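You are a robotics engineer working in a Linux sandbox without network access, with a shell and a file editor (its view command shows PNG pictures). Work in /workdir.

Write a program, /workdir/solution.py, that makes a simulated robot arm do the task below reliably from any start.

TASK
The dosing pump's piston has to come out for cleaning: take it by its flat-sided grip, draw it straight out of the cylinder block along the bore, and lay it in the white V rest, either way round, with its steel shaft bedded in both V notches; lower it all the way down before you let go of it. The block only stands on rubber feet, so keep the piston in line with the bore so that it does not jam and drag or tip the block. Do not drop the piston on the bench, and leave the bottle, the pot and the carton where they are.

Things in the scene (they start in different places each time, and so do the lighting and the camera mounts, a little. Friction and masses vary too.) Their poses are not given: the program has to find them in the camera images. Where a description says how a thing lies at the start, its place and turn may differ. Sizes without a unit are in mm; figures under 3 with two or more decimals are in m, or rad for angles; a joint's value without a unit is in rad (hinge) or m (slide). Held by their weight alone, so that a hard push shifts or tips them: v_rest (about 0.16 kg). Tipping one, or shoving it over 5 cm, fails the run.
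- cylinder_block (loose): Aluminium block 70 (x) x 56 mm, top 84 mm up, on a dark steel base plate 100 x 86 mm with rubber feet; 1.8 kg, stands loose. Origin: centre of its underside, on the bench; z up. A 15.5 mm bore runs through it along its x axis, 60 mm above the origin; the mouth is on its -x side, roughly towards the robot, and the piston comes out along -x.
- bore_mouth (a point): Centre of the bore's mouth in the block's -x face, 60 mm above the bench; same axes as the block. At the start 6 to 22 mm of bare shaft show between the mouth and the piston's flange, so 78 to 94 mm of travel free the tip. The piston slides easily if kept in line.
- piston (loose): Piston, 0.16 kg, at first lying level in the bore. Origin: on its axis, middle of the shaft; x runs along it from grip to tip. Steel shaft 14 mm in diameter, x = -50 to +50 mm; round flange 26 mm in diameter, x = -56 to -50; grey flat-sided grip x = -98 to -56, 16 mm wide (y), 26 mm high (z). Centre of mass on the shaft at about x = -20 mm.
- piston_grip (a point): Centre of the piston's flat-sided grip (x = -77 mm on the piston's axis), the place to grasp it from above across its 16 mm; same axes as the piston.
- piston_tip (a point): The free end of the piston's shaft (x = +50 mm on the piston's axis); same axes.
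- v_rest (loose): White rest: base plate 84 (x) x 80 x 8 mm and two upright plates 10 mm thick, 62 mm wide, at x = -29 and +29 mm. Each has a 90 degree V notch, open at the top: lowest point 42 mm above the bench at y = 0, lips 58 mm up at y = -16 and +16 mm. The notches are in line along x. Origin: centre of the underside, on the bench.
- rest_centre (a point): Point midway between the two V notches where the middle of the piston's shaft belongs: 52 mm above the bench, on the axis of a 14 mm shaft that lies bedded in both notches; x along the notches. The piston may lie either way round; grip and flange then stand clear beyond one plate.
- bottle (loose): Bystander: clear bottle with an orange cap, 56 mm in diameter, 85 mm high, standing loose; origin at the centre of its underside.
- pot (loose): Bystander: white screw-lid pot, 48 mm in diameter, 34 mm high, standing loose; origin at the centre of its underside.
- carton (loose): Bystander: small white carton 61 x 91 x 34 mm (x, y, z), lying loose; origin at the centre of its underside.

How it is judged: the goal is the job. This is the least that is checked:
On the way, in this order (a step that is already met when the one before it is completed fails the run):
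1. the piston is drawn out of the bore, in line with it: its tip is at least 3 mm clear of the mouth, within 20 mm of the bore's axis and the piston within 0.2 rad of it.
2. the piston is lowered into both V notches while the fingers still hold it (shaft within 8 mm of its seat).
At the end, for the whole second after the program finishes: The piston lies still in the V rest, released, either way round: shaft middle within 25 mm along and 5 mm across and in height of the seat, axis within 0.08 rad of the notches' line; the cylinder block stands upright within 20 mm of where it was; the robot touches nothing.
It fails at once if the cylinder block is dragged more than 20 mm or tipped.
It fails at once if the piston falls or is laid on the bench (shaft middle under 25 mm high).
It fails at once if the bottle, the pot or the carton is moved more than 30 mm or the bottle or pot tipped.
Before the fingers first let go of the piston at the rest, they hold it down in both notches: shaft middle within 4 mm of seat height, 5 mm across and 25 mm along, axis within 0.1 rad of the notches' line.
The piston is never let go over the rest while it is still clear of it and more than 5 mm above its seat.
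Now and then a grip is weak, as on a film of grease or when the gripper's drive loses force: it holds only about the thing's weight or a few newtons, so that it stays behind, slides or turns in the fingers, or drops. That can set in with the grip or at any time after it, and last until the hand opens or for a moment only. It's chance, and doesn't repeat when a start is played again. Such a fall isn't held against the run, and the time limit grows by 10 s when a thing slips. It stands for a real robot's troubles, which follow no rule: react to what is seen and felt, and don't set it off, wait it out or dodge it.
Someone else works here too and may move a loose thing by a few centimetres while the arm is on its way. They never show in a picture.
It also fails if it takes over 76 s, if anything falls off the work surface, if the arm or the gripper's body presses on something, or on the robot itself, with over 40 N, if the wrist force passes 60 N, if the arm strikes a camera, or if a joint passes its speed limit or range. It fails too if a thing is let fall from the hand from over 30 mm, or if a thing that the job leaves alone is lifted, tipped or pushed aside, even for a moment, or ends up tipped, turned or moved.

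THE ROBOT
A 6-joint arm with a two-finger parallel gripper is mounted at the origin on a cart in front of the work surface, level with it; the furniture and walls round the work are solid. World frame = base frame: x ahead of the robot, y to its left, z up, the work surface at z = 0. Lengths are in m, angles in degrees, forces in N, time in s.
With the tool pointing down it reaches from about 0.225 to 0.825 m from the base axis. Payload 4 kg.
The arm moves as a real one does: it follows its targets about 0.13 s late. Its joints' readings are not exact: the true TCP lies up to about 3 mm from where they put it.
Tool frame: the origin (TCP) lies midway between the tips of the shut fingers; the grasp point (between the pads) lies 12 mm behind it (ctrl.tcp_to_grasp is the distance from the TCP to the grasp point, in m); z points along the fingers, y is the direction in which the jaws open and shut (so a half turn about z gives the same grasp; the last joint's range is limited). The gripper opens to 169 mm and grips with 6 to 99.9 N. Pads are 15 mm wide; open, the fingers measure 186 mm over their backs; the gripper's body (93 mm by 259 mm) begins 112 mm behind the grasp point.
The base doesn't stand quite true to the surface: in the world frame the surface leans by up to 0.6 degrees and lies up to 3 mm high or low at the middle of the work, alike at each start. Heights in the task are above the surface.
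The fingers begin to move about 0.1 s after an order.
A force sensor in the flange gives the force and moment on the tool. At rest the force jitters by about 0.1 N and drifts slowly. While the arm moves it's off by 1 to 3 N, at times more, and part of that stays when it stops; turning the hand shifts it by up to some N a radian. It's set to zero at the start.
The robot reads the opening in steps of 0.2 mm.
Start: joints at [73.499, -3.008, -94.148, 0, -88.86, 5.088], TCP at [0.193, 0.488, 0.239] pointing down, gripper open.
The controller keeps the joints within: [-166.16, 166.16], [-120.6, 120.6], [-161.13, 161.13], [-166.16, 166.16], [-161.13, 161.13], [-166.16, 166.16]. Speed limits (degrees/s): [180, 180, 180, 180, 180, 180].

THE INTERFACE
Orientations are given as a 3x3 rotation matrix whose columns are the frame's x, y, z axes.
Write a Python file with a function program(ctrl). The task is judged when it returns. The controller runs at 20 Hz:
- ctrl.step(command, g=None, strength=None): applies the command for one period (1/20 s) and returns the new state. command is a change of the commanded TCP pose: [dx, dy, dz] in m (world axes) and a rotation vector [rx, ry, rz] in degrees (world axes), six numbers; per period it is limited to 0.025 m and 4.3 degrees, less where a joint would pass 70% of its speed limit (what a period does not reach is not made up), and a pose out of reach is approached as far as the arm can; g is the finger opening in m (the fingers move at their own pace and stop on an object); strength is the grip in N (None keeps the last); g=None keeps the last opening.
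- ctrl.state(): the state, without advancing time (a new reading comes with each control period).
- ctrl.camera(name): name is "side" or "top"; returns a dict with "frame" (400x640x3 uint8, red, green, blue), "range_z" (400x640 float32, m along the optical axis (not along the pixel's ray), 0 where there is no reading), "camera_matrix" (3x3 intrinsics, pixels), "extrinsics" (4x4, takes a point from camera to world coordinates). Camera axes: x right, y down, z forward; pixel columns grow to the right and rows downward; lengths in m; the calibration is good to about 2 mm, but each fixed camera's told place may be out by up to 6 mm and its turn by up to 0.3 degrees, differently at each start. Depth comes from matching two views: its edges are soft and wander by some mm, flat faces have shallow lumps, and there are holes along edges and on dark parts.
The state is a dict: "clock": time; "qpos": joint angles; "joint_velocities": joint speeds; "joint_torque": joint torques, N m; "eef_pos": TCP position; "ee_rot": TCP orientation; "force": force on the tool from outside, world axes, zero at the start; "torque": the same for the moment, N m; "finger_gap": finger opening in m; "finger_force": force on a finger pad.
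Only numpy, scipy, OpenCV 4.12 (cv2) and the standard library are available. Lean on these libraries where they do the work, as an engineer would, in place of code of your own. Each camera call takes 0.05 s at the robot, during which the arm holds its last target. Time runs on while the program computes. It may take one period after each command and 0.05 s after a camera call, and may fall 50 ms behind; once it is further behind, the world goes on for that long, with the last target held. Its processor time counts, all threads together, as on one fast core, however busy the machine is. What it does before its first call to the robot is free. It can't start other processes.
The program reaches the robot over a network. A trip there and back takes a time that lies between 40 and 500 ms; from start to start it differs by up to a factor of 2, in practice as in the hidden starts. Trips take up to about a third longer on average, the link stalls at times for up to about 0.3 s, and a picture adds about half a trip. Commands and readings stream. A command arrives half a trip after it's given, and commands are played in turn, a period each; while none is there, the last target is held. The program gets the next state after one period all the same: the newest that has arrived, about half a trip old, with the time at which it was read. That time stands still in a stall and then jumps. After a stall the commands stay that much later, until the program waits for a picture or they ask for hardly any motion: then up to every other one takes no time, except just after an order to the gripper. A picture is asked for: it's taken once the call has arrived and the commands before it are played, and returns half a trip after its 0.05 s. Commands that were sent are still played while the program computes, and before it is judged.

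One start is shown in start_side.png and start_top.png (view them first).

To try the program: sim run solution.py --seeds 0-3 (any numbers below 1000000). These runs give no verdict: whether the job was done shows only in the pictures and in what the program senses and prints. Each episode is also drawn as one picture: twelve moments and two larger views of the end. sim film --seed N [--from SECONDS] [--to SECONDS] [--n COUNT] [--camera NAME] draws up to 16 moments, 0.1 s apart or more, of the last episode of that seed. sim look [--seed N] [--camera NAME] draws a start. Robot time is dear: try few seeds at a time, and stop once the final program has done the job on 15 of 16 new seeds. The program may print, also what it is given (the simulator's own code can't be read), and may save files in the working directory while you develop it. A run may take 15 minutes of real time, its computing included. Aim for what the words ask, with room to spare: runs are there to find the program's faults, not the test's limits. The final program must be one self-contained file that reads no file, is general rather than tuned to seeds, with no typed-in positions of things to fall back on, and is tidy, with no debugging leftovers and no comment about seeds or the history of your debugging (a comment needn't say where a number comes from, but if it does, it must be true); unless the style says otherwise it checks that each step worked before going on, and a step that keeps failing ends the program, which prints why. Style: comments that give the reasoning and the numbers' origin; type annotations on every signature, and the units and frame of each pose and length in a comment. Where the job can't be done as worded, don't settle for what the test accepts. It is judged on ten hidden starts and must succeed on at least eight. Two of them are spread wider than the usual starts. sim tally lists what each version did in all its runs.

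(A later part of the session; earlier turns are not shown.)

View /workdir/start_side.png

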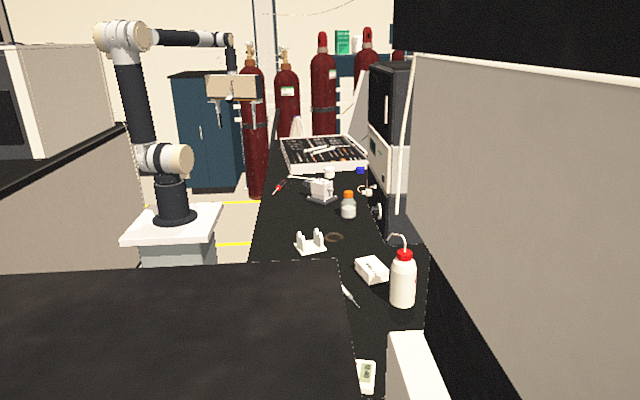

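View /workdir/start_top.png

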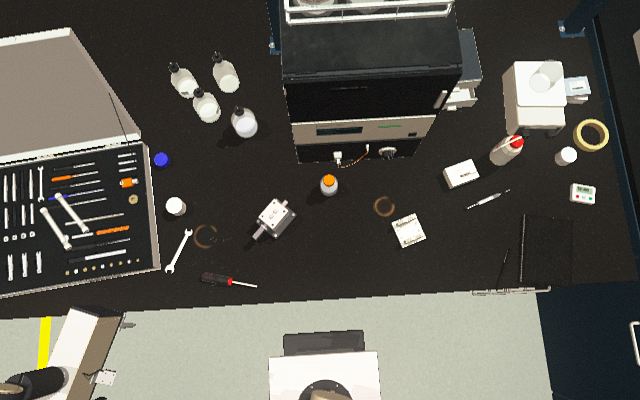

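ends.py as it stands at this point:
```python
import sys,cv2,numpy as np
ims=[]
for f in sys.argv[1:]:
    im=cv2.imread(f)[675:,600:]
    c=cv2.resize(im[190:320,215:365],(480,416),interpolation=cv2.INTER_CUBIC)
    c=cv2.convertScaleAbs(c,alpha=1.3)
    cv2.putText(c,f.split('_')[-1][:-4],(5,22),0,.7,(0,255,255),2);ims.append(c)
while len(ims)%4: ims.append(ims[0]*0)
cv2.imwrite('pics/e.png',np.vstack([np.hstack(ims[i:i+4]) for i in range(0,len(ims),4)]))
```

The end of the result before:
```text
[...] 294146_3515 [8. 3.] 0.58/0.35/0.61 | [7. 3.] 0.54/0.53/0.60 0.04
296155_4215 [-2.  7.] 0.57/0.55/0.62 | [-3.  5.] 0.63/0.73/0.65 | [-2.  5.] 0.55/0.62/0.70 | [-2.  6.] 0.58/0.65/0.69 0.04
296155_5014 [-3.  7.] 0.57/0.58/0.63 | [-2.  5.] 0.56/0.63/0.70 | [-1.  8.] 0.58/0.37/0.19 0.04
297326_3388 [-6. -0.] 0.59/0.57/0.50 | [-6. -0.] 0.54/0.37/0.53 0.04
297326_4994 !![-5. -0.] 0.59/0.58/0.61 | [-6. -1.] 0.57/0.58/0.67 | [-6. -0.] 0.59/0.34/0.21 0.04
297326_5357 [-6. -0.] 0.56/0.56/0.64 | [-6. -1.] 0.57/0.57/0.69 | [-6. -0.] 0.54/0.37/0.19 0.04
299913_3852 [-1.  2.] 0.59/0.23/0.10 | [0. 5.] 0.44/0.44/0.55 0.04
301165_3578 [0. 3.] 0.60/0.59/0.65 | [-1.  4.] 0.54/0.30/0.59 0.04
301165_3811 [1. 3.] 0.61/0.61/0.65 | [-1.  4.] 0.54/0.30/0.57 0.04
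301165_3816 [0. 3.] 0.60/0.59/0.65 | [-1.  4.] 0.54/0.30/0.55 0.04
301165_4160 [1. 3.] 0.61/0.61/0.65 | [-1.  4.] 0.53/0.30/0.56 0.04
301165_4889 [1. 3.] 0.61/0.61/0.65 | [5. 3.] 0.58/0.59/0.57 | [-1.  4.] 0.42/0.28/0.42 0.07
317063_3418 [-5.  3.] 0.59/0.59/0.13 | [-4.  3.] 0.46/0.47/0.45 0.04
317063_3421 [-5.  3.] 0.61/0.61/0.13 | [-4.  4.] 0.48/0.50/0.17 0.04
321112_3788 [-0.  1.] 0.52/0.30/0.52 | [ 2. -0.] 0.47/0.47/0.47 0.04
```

```bash
cd /workdir && sim run solution.py --seeds 108-111 | tee f1.txt; python3 ends.py $(grep -o '/workdir/pics/film.*png' f1.txt)
```

View /workdir/pics/e.png

```text
seed 108: ran (39.54 s, 0.67 s of it while the program computed)
  peaks (forces smoothed over 0.04 s; joint_speed as a share of its limit): {'wrist_N': 6.85, 'joint_speed': 0.21}; upsets: ['v_rest was moved 27 mm at 23.7 s']
  printed:
      4.5 s  hand seen [ 1.4 -3.1  0.9] mm off (match 0.60)
      4.5 s  rest at [ 525. -257.] mm, 1.5 deg (match 1.00)
      4.5 s  block at [656. 137.] mm, -26.6 deg, 18 mm of shaft showing (match 0.92)
     11.9 s  gripped: gap 15.6 mm, 60 N, +1.1 mm aside
     20.3 s  the piston is out, 0 deg from level
     25.8 s  hand seen [0.4 0.1 0.3] mm off (match 0.54)
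     26.7 s  the rest has been moved to [ 510. -279.] mm, 2.0 deg (match 0.94)
     35.2 s  lowered: 7.9 N, -1.5 mm from the expected height, -0.1 mm aside
     38.1 s  done: the piston lies in the rest
seed 109: ran (39.36 s, 0.67 s of it while the program computed)
  peaks (forces smoothed over 0.04 s; joint_speed as a share of its limit): {'wrist_N': 6.07, 'joint_speed': 0.22}
  printed:
      4.1 s  hand seen [-2.5 -6.1 -1.5] mm off (match 0.58)
      4.1 s  rest at [ 550. -315.] mm, 27.8 deg (match 0.94)
      4.1 s  block at [670. 177.] mm, -22.0 deg, 12 mm of shaft showing (match 0.94)
     11.0 s  gripped: gap 15.6 mm, 60 N, +1.9 mm aside
     19.2 s  the piston is out, 0 deg from level
     25.7 s  hand seen [0.7 0.1 2.6] mm off (match 0.40)
     35.3 s  lowered: 7.4 N, -1.0 mm from the expected height, +0.0 mm aside
     37.9 s  done: the piston lies in the rest
seed 110: ran (40.93 s, 0.69 s of it while the program computed)
  peaks (forces smoothed over 0.04 s; joint_speed as a share of its limit): {'wrist_N': 6.34, 'joint_speed': 0.19}
  printed:
      4.3 s  hand seen [-9.2 -0.3  2.1] mm off (match 0.55)
      4.3 s  rest at [ 541. -304.] mm, 1.1 deg (match 0.97)
      4.3 s  block at [577. 240.] mm, 1.6 deg, 18 mm of shaft showing (match 0.93)
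     11.8 s  gripped: gap 15.6 mm, 60 N, +0.8 mm aside
     20.3 s  the piston is out, 0 deg from level
     26.1 s  hand seen [0.3 1.  1.6] mm off (match 0.52)
     36.6 s  lowered: 6.2 N, -0.2 mm from the expected height, -0.3 mm aside
     39.4 s  done: the piston lies in the rest
seed 111: ran (35.98 s, 0.64 s of it while the program computed)
  peaks (forces smoothed over 0.04 s; joint_speed as a share of its limit): {'wrist_N': 5.81, 'joint_speed': 0.33}
  printed:
      4.1 s  hand seen [-0.2 -3.9 -1.2] mm off (match 0.61)
      4.1 s  rest at [ 519. -188.] mm, -9.4 deg (match 1.00)
      4.1 s  block at [583.  95.] mm, 26.4 deg, 9 mm of shaft showing (match 0.80)
     11.0 s  gripped: gap 15.8 mm, 58 N, +0.1 mm aside
     19.2 s  the piston is out, 0 deg from level
     22.5 s  hand seen [0.9 0.2 0.7] mm off (match 0.39)
     32.0 s  lowered: 6.5 N, -0.1 mm from the expected height, +0.0 mm aside
     34.5 s  done: the piston lies in the rest
seed 108 drawn, picture: /workdir/pics/film_44_108.png
seed 109 drawn, picture: /workdir/pics/film_44_109.png
seed 110 drawn, picture: /workdir/pics/film_44_110.png
seed 111 drawn, picture: /workdir/pics/film_44_111.png
4 run
```

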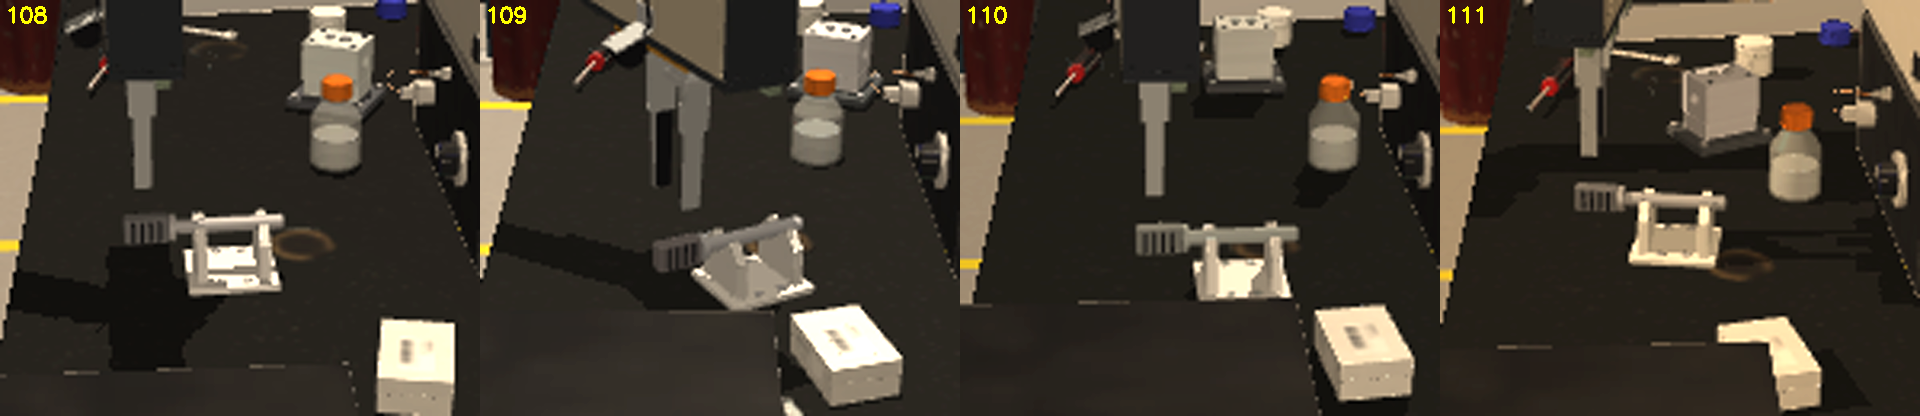

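```bash
cd /workdir && sim run solution.py --seeds 112-115 | tee f2.txt; python3 ends.py $(grep -o '/workdir/pics/film.*png' f2.txt)
```

View /workdir/pics/e.png

```text
seed 112: ran (37.46 s, 0.7 s of it while the program computed)
  peaks (forces smoothed over 0.04 s; joint_speed as a share of its limit): {'wrist_N': 6.57, 'joint_speed': 0.2}
  printed:
      4.2 s  hand seen [0. 6. 2.] mm off (match 0.58)
      4.2 s  rest at [ 471. -329.] mm, -25.8 deg (match 1.00)
      4.2 s  block at [623. 107.] mm, -26.8 deg, 21 mm of shaft showing (match 0.93)
     11.7 s  gripped: gap 15.6 mm, 60 N, -0.2 mm aside
     20.0 s  the piston is out, 0 deg from level
     25.1 s  hand seen [ 1.1 -0.1 -1.1] mm off (match 0.53)
     33.3 s  lowered: 7.8 N, +0.3 mm from the expected height, -0.1 mm aside
     36.0 s  done: the piston lies in the rest
seed 113: ran (37.87 s, 0.68 s of it while the program computed)
  peaks (forces smoothed over 0.04 s; joint_speed as a share of its limit): {'wrist_N': 6.26, 'joint_speed': 0.2}
  printed:
      4.0 s  hand seen [5.9 2.6 1. ] mm off (match 0.66)
      4.0 s  rest at [ 593. -257.] mm, -0.8 deg (match 1.00)
      4.0 s  block at [605.  14.] mm, -5.8 deg, 14 mm of shaft showing (match 0.91)
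     11.1 s  gripped: gap 15.6 mm, 60 N, +0.1 mm aside
     19.2 s  the piston is out, 0 deg from level
     23.1 s  hand seen [-0.5  1.3 -0.9] mm off (match 0.65)
     23.9 s  the piston has slid -6 mm in the fingers
     26.8 s  the piston has slid 7 mm in the fingers
     33.8 s  lowered: 7.3 N, -1.0 mm from the expected height, -0.2 mm aside
     36.4 s  done: the piston lies in the rest
seed 114: ran (42.45 s, 0.72 s of it while the program computed)
  peaks (forces smoothed over 0.04 s; joint_speed as a share of its limit): {'wrist_N': 7.05, 'joint_speed': 0.45}
  printed:
      4.1 s  hand seen [-7.7 -4.3  3.3] mm off (match 0.60)
      4.1 s  rest at [ 450. -106.] mm, -19.7 deg (match 1.00)
      4.1 s  block at [572. 178.] mm, 42.5 deg, 12 mm of shaft showing (match 0.90)
     11.4 s  gripped: gap 15.8 mm, 59 N, -0.4 mm aside
     19.8 s  the piston is out, 0 deg from level
     23.8 s  hand seen [-0.3  0.3  1.4] mm off (match 0.46)
     38.2 s  lowered: 7.9 N, +0.2 mm from the expected height, +1.1 mm aside
     41.0 s  done: the piston lies in the rest
seed 115: ran (36.08 s, 0.66 s of it while the program computed)
  peaks (forces smoothed over 0.04 s; joint_speed as a share of its limit): {'wrist_N': 6.31, 'joint_speed': 0.26}
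  printed:
      4.2 s  hand seen [-2.3  0.5 -0.5] mm off (match 0.65)
      4.2 s  rest at [ 429. -305.] mm, -20.2 deg (match 1.00)
      4.2 s  block at [599. 222.] mm, 17.5 deg, 22 mm of shaft showing (match 0.96)
     10.9 s  gripped: gap 15.6 mm, 60 N, +0.7 mm aside
     18.7 s  the piston is out, 0 deg from level
     23.6 s  hand seen [-0.4 -0.6 -0.1] mm off (match 0.58)
     32.1 s  lowered: 8.1 N, -1.6 mm from the expected height, +0.0 mm aside
     34.7 s  done: the piston lies in the rest
seed 112 drawn, picture: /workdir/pics/film_48_112.png
seed 113 drawn, picture: /workdir/pics/film_48_113.png
seed 114 drawn, picture: /workdir/pics/film_48_114.png
seed 115 drawn, picture: /workdir/pics/film_48_115.png
4 run
```

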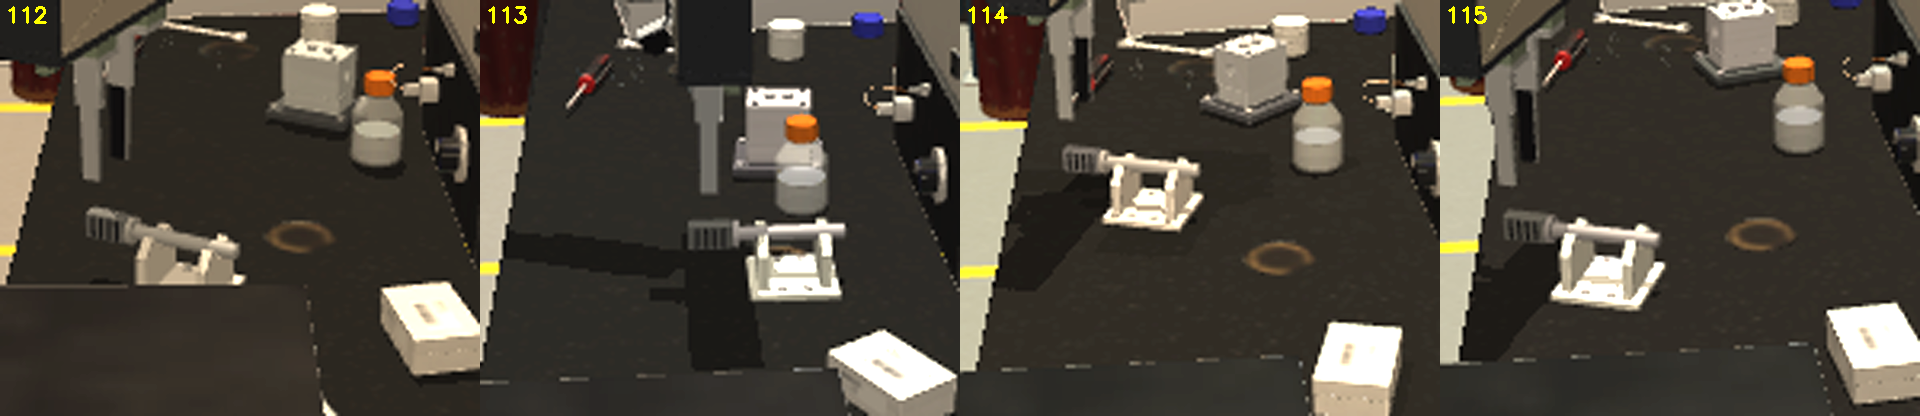

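```bash
cd /workdir && sim film --seed 114 --from 24 --to 39 --n 16 --camera side | tee f.txt; python3 - <<'E'
import cv2,re,numpy as np
im=cv2.imread(re.search(r'/workdir\S+png',open('/workdir/f.txt').read()).group())
t=[cv2.resize(im[r*225+95:r*225+145,c*300+105:c*300+165],(420,350),interpolation=cv2.INTER_CUBIC) for r in range(4) for c in range(4)]
cv2.imwrite('/workdir/pics/a.png',cv2.convertScaleAbs(np.vstack([np.hstack(t[i:i+4]) for i in range(0,16,4)]),alpha=1.4))
E
sim run solution.py --seeds 116-119 | tee f3.txt; python3 ends.py $(grep -o '/workdir/pics/film.*png' f3.txt)
```

View /workdir/pics/a.png

View /workdir/pics/e.png

```text
picture: /workdir/pics/part_3_114.png
seed 116: ran (40.02 s, 0.69 s of it while the program computed)
  peaks (forces smoothed over 0.04 s; joint_speed as a share of its limit): {'wrist_N': 6.33, 'joint_speed': 0.2}
  printed:
      4.2 s  hand seen [-0.3  4.   2.6] mm off (match 0.57)
      4.2 s  rest at [ 486. -258.] mm, 11.0 deg (match 1.00)
      4.2 s  block at [544. 210.] mm, -2.8 deg, 6 mm of shaft showing (match 0.93)
     11.8 s  gripped: gap 15.6 mm, 60 N, +0.8 mm aside
     20.5 s  the piston is out, 0 deg from level
     26.2 s  hand seen [-1.4  2.  -0.6] mm off (match 0.48)
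     35.6 s  lowered: 5.4 N, -0.6 mm from the expected height, -0.4 mm aside
     38.5 s  done: the piston lies in the rest
seed 117: ran (39.03 s, 0.72 s of it while the program computed)
  peaks (forces smoothed over 0.04 s; joint_speed as a share of its limit): {'wrist_N': 5.95, 'joint_speed': 0.36}; upsets: ['v_rest was moved 29 mm at 23.0 s']
  printed:
      4.2 s  hand seen [-2.   3.5  3.2] mm off (match 0.60)
      4.2 s  rest at [ 471. -285.] mm, 18.7 deg (match 0.99)
      4.2 s  block at [558. 256.] mm, 29.7 deg, 20 mm of shaft showing (match 0.96)
     11.6 s  gripped: gap 15.6 mm, 60 N, +0.1 mm aside
     20.2 s  the piston is out, 0 deg from level
     25.1 s  hand seen [-1.4  1.7 -0.1] mm off (match 0.49)
     26.0 s  the rest has been moved to [ 484. -259.] mm, 18.6 deg (match 0.93)
     26.0 s  the piston has slid 6 mm in the fingers
     34.8 s  lowered: 6.2 N, -0.2 mm from the expected height, -0.0 mm aside
     37.6 s  done: the piston lies in the rest
seed 118: ran (36.63 s, 0.63 s of it while the program computed)
  peaks (forces smoothed over 0.04 s; joint_speed as a share of its limit): {'wrist_N': 6.13, 'joint_speed': 0.2}; upsets: ['v_rest was moved 15 mm at 21.6 s']
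  printed:
      4.2 s  hand seen [-2.4  1.3  4. ] mm off (match 0.61)
      4.2 s  rest at [ 617. -107.] mm, -24.7 deg (match 0.98)
      4.2 s  block at [659. 107.] mm, -35.7 deg, 13 mm of shaft showing (match 0.93)
     11.7 s  gripped: gap 15.6 mm, 60 N, +1.5 mm aside
     18.8 s  the piston is out, 0 deg from level
     22.8 s  hand seen [-0.6 -0.   0.3] mm off (match 0.57)
     23.7 s  the rest has been moved to [ 602. -100.] mm, -23.8 deg (match 0.84)
     32.5 s  lowered: 7.7 N, -0.9 mm from the expected height, -0.1 mm aside
     35.2 s  done: the piston lies in the rest
seed 119: ran (38.82 s, 0.71 s of it while the program computed)
  peaks (forces smoothed over 0.04 s; joint_speed as a share of its limit): {'wrist_N': 6.14, 'joint_speed': 0.19}; upsets: ['v_rest was moved 27 mm at 23.5 s']
  printed:
      4.5 s  hand seen [1.1 5.1 5.2] mm off (match 0.62)
      4.5 s  rest at [ 510. -170.] mm, -21.0 deg (match 1.00)
      4.5 s  block at [633. 233.] mm, -11.4 deg, 9 mm of shaft showing (match 0.93)
     12.0 s  gripped: gap 15.6 mm, 60 N, +0.1 mm aside
     20.2 s  the piston is out, 0 deg from level
     25.0 s  hand seen [-0.2  0.7 -1.8] mm off (match 0.43)
     26.1 s  the rest has been moved to [ 484. -176.] mm, -21.0 deg (match 0.91)
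     34.4 s  lowered: 5.9 N, -0.8 mm from the expected height, -0.4 mm aside
     37.3 s  done: the piston lies in the rest
seed 116 drawn, picture: /workdir/pics/film_52_116.png
seed 117 drawn, picture: /workdir/pics/film_52_117.png
seed 118 drawn, picture: /workdir/pics/film_52_118.png
seed 119 drawn, picture: /workdir/pics/film_52_119.png
4 run
```

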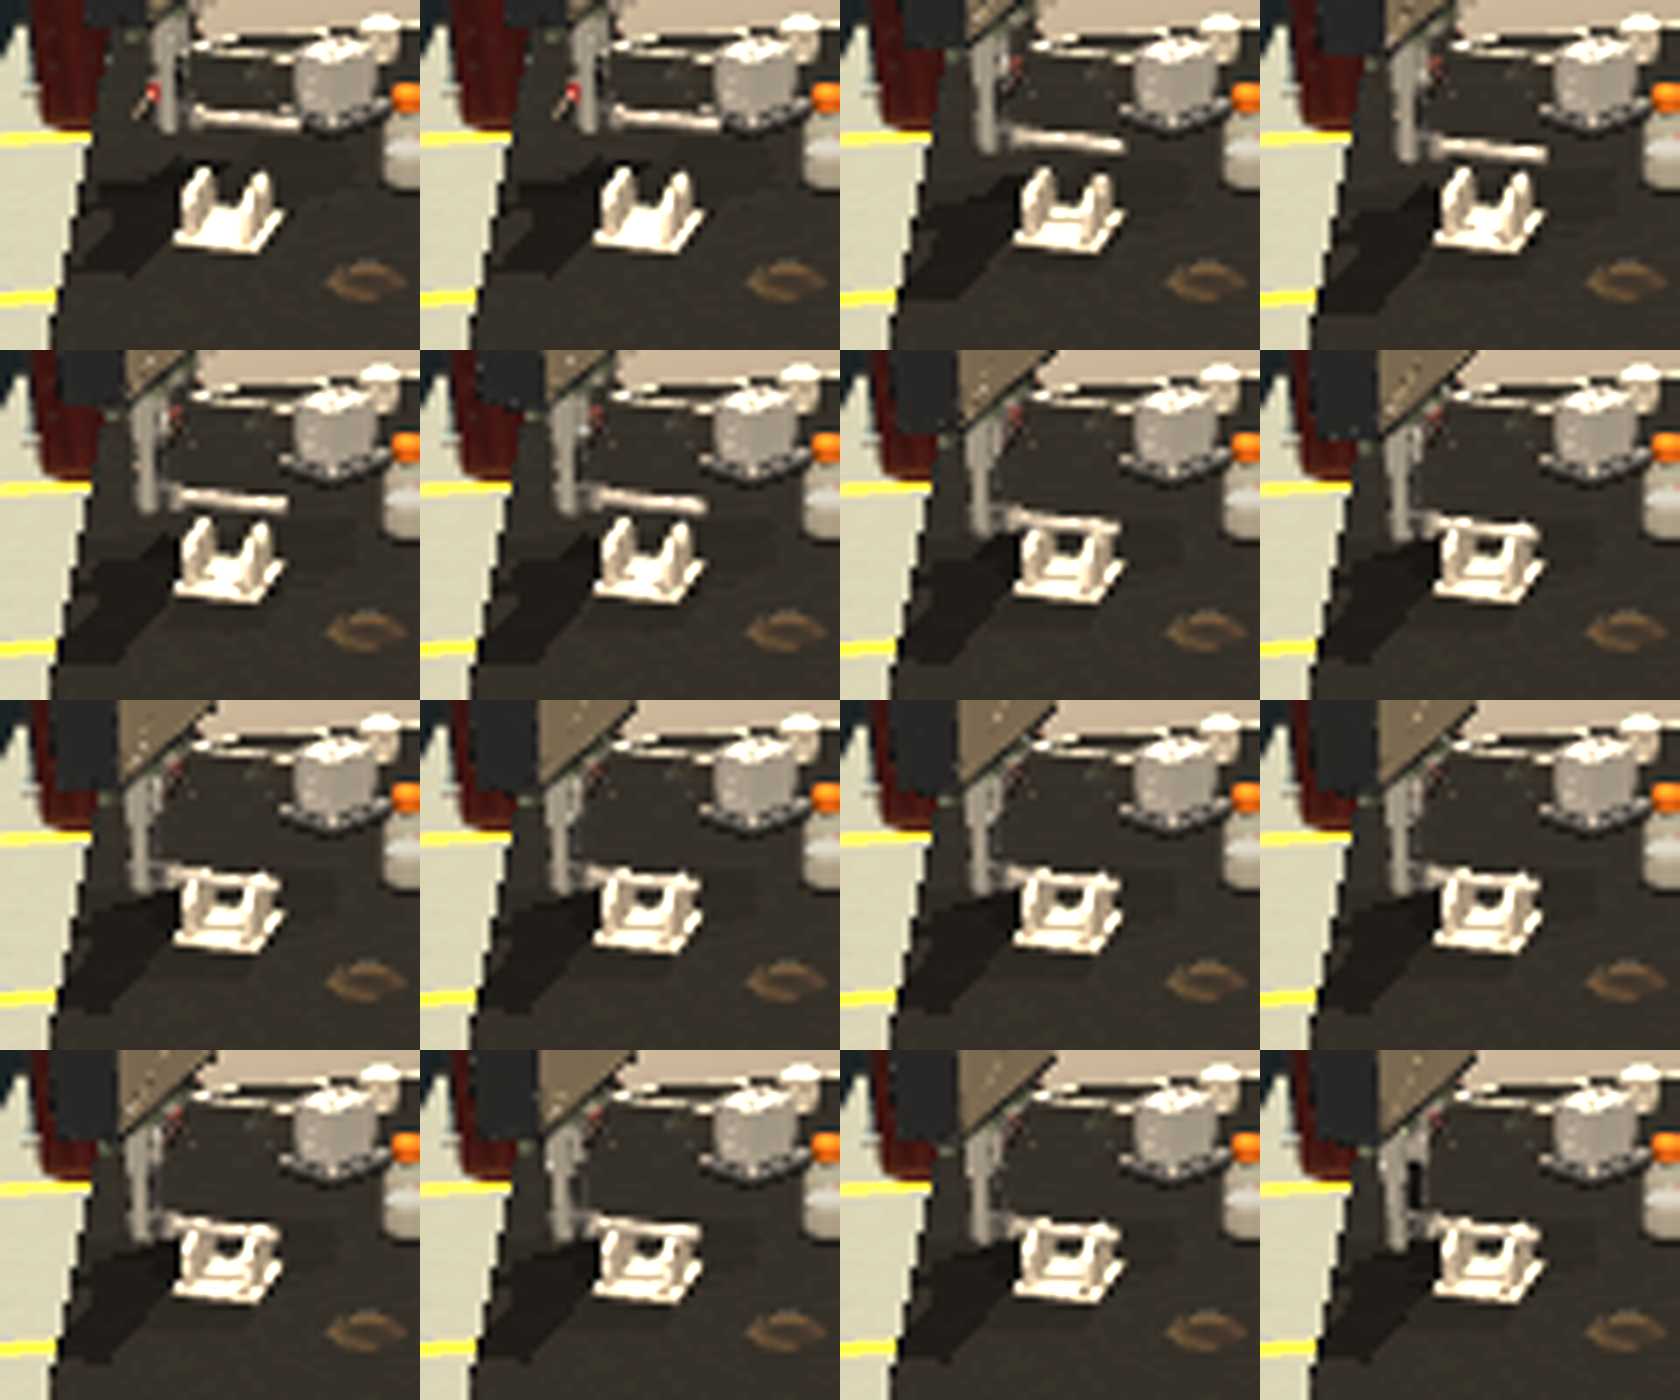

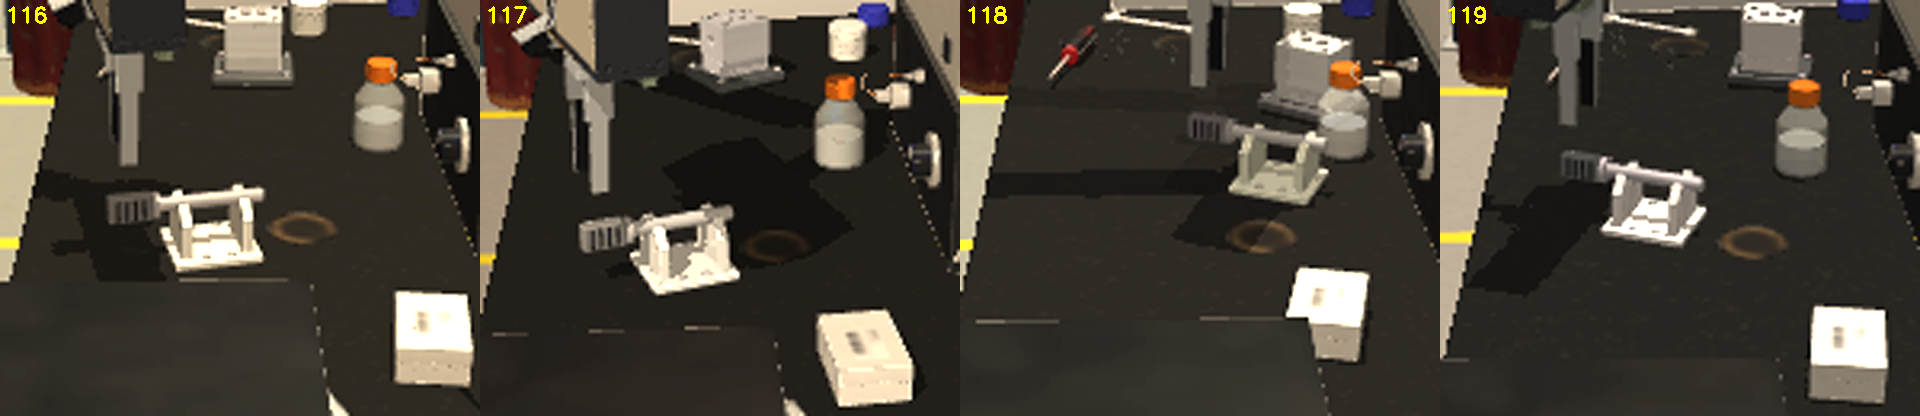

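```bash
cd /workdir && sim run solution.py --seeds 120-123 | tee f4.txt; python3 ends.py $(grep -o '/workdir/pics/film.*png' f4.txt); sim tally | tail -8
```

View /workdir/pics/e.png

```text
seed 120: ran (36.55 s, 0.62 s of it while the program computed)
  peaks (forces smoothed over 0.04 s; joint_speed as a share of its limit): {'wrist_N': 6.96, 'joint_speed': 0.21}
  printed:
      4.1 s  hand seen [-1.3 -4.7 -0.2] mm off (match 0.63)
      4.1 s  rest at [ 477. -201.] mm, -26.8 deg (match 1.00)
      4.1 s  block at [575.  -9.] mm, -3.2 deg, 12 mm of shaft showing (match 0.91)
     11.4 s  gripped: gap 15.6 mm, 60 N, +1.5 mm aside
     19.8 s  the piston is out, 0 deg from level
     23.0 s  hand seen [-0.2 -0.   2. ] mm off (match 0.55)
     32.4 s  lowered: 7.7 N, +0.8 mm from the expected height, +0.0 mm aside
     35.1 s  done: the piston lies in the rest
seed 121: ran (36.17 s, 0.53 s of it while the program computed)
  peaks (forces smoothed over 0.04 s; joint_speed as a share of its limit): {'wrist_N': 5.83, 'joint_speed': 0.35}; upsets: ['v_rest was moved 15 mm at 20.9 s']
  printed:
      3.9 s  hand seen [-3.4 -3.  -3.9] mm off (match 0.64)
      3.9 s  rest at [ 492. -101.] mm, 24.9 deg (match 1.00)
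      3.9 s  block at [578.  95.] mm, -24.4 deg, 12 mm of shaft showing (match 0.91)
     10.6 s  gripped: gap 15.6 mm, 60 N, +1.3 mm aside
     18.5 s  the piston is out, 0 deg from level
     23.0 s  hand seen [-0.9 -0.4  1.1] mm off (match 0.59)
     23.7 s  the rest has been moved to [503. -91.] mm, 25.3 deg (match 0.93)
     32.2 s  lowered: 5.9 N, -0.0 mm from the expected height, +0.0 mm aside
     34.7 s  done: the piston lies in the rest
seed 122: ran (36.69 s, 0.65 s of it while the program computed)
  peaks (forces smoothed over 0.04 s; joint_speed as a share of its limit): {'wrist_N': 6.19, 'joint_speed': 0.21}; upsets: ['v_rest was moved 25 mm at 21.4 s']
  printed:
      4.0 s  hand seen [-4.1 -2.2  0.5] mm off (match 0.57)
      4.0 s  rest at [ 561. -217.] mm, -9.6 deg (match 1.00)
      4.0 s  block at [645. 187.] mm, 15.0 deg, 8 mm of shaft showing (match 0.90)
     10.8 s  gripped: gap 15.6 mm, 60 N, +0.1 mm aside
     18.8 s  the piston is out, 0 deg from level
     22.7 s  hand seen [-0.8  0.4  0.8] mm off (match 0.48)
     23.5 s  the rest has been moved to [ 558. -241.] mm, -10.1 deg (match 0.87)
     32.8 s  lowered: 7.6 N, +0.2 mm from the expected height, -0.5 mm aside
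     35.3 s  done: the piston lies in the rest
seed 123: ran (36.84 s, 0.67 s of it while the program computed)
  peaks (forces smoothed over 0.04 s; joint_speed as a share of its limit): {'wrist_N': 5.72, 'joint_speed': 0.25}; upsets: ['v_rest was moved 18 mm at 21.8 s']
  printed:
      3.9 s  hand seen [3.3 5.4 1.9] mm off (match 0.56)
      3.9 s  rest at [ 596. -237.] mm, 0.6 deg (match 1.00)
      3.9 s  block at [582. 112.] mm, -26.7 deg, 18 mm of shaft showing (match 0.93)
     10.7 s  gripped: gap 15.6 mm, 60 N, -0.1 mm aside
     18.7 s  the piston is out, 0 deg from level
     24.4 s  hand seen [ 1.6  0.5 -1.6] mm off (match 0.50)
     25.1 s  the rest has been moved to [ 612. -245.] mm, 0.9 deg (match 0.91)
     32.9 s  lowered: 5.6 N, -0.7 mm from the expected height, -0.1 mm aside
     35.4 s  done: the piston lies in the rest
seed 120 drawn, picture: /workdir/pics/film_56_120.png
seed 121 drawn, picture: /workdir/pics/film_56_121.png
seed 122 drawn, picture: /workdir/pics/film_56_122.png
seed 123 drawn, picture: /workdir/pics/film_56_123.png
4 run
version 17, dev.py: 1 runs, on seeds 12; peak wrist force 6 N, highest fall 43 mm, largest shift of a thing to be left alone 0 mm
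version 18, dev.py: 1 runs, on seeds 12; peak wrist force 6 N, highest fall 6 mm, largest shift of a thing to be left alone 0 mm
version 19, dev.py: 1 runs, on seeds 12; peak wrist force 6 N, highest fall 2 mm, largest shift of a thing to be left alone 0 mm
version 20, solution.py: 4 runs, on seeds 100-103; peak wrist force 6 N, highest fall 0 mm, largest shift of a thing to be left alone 0 mm
version 21, dev.py: 1 runs, on seeds 100; peak wrist force 6 N, highest fall 0 mm, largest shift of a thing to be left alone 0 mm
version 22, solution.py: 4 runs, on seeds 104-107; peak wrist force 8 N, highest fall 0 mm, largest shift of a thing to be left alone 0 mm
version 23, dev.py: 1 runs, on seeds 106; peak wrist force 2 N, highest fall 0 mm, largest shift of a thing to be left alone 0 mm
version 24, solution.py as it stands: 16 runs, on seeds 108-123; peak wrist force 7 N, highest fall 0 mm, largest shift of a thing to be left alone 0 mm
```

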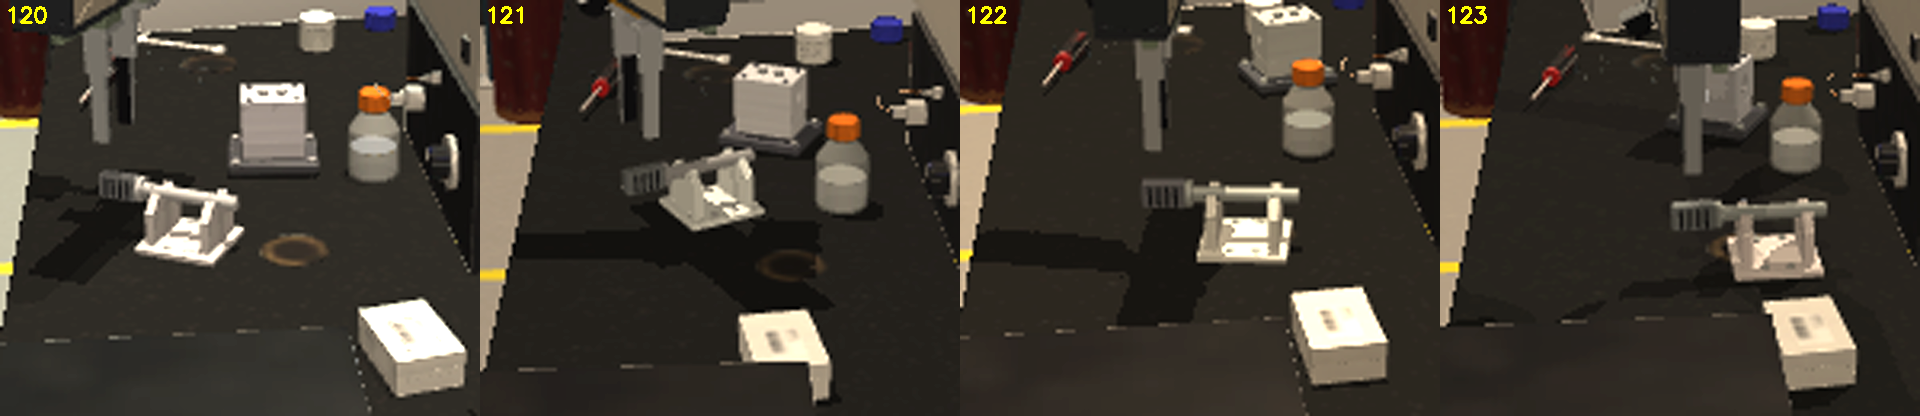

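```bash
cd /workdir && grep -niE "seed|debug|pickle|open\(|TODO" solution.py; python3 - <<'E'
import ast
t=ast.parse(open('solution.py').read())
bad=[f.name for f in ast.walk(t) if isinstance(f,ast.FunctionDef) and (f.returns is None or any(a.annotation is None and a.arg!='self' for a in f.args.args))]
print('unannotated:',bad)
E
wc -l solution.py; sim tally | tail -1
```

```text
unannotated: []
1062 solution.py
version 24, solution.py as it stands: 16 runs, on seeds 108-123; peak wrist force 7 N, highest fall 0 mm, largest shift of a thing to be left alone 0 mm
```

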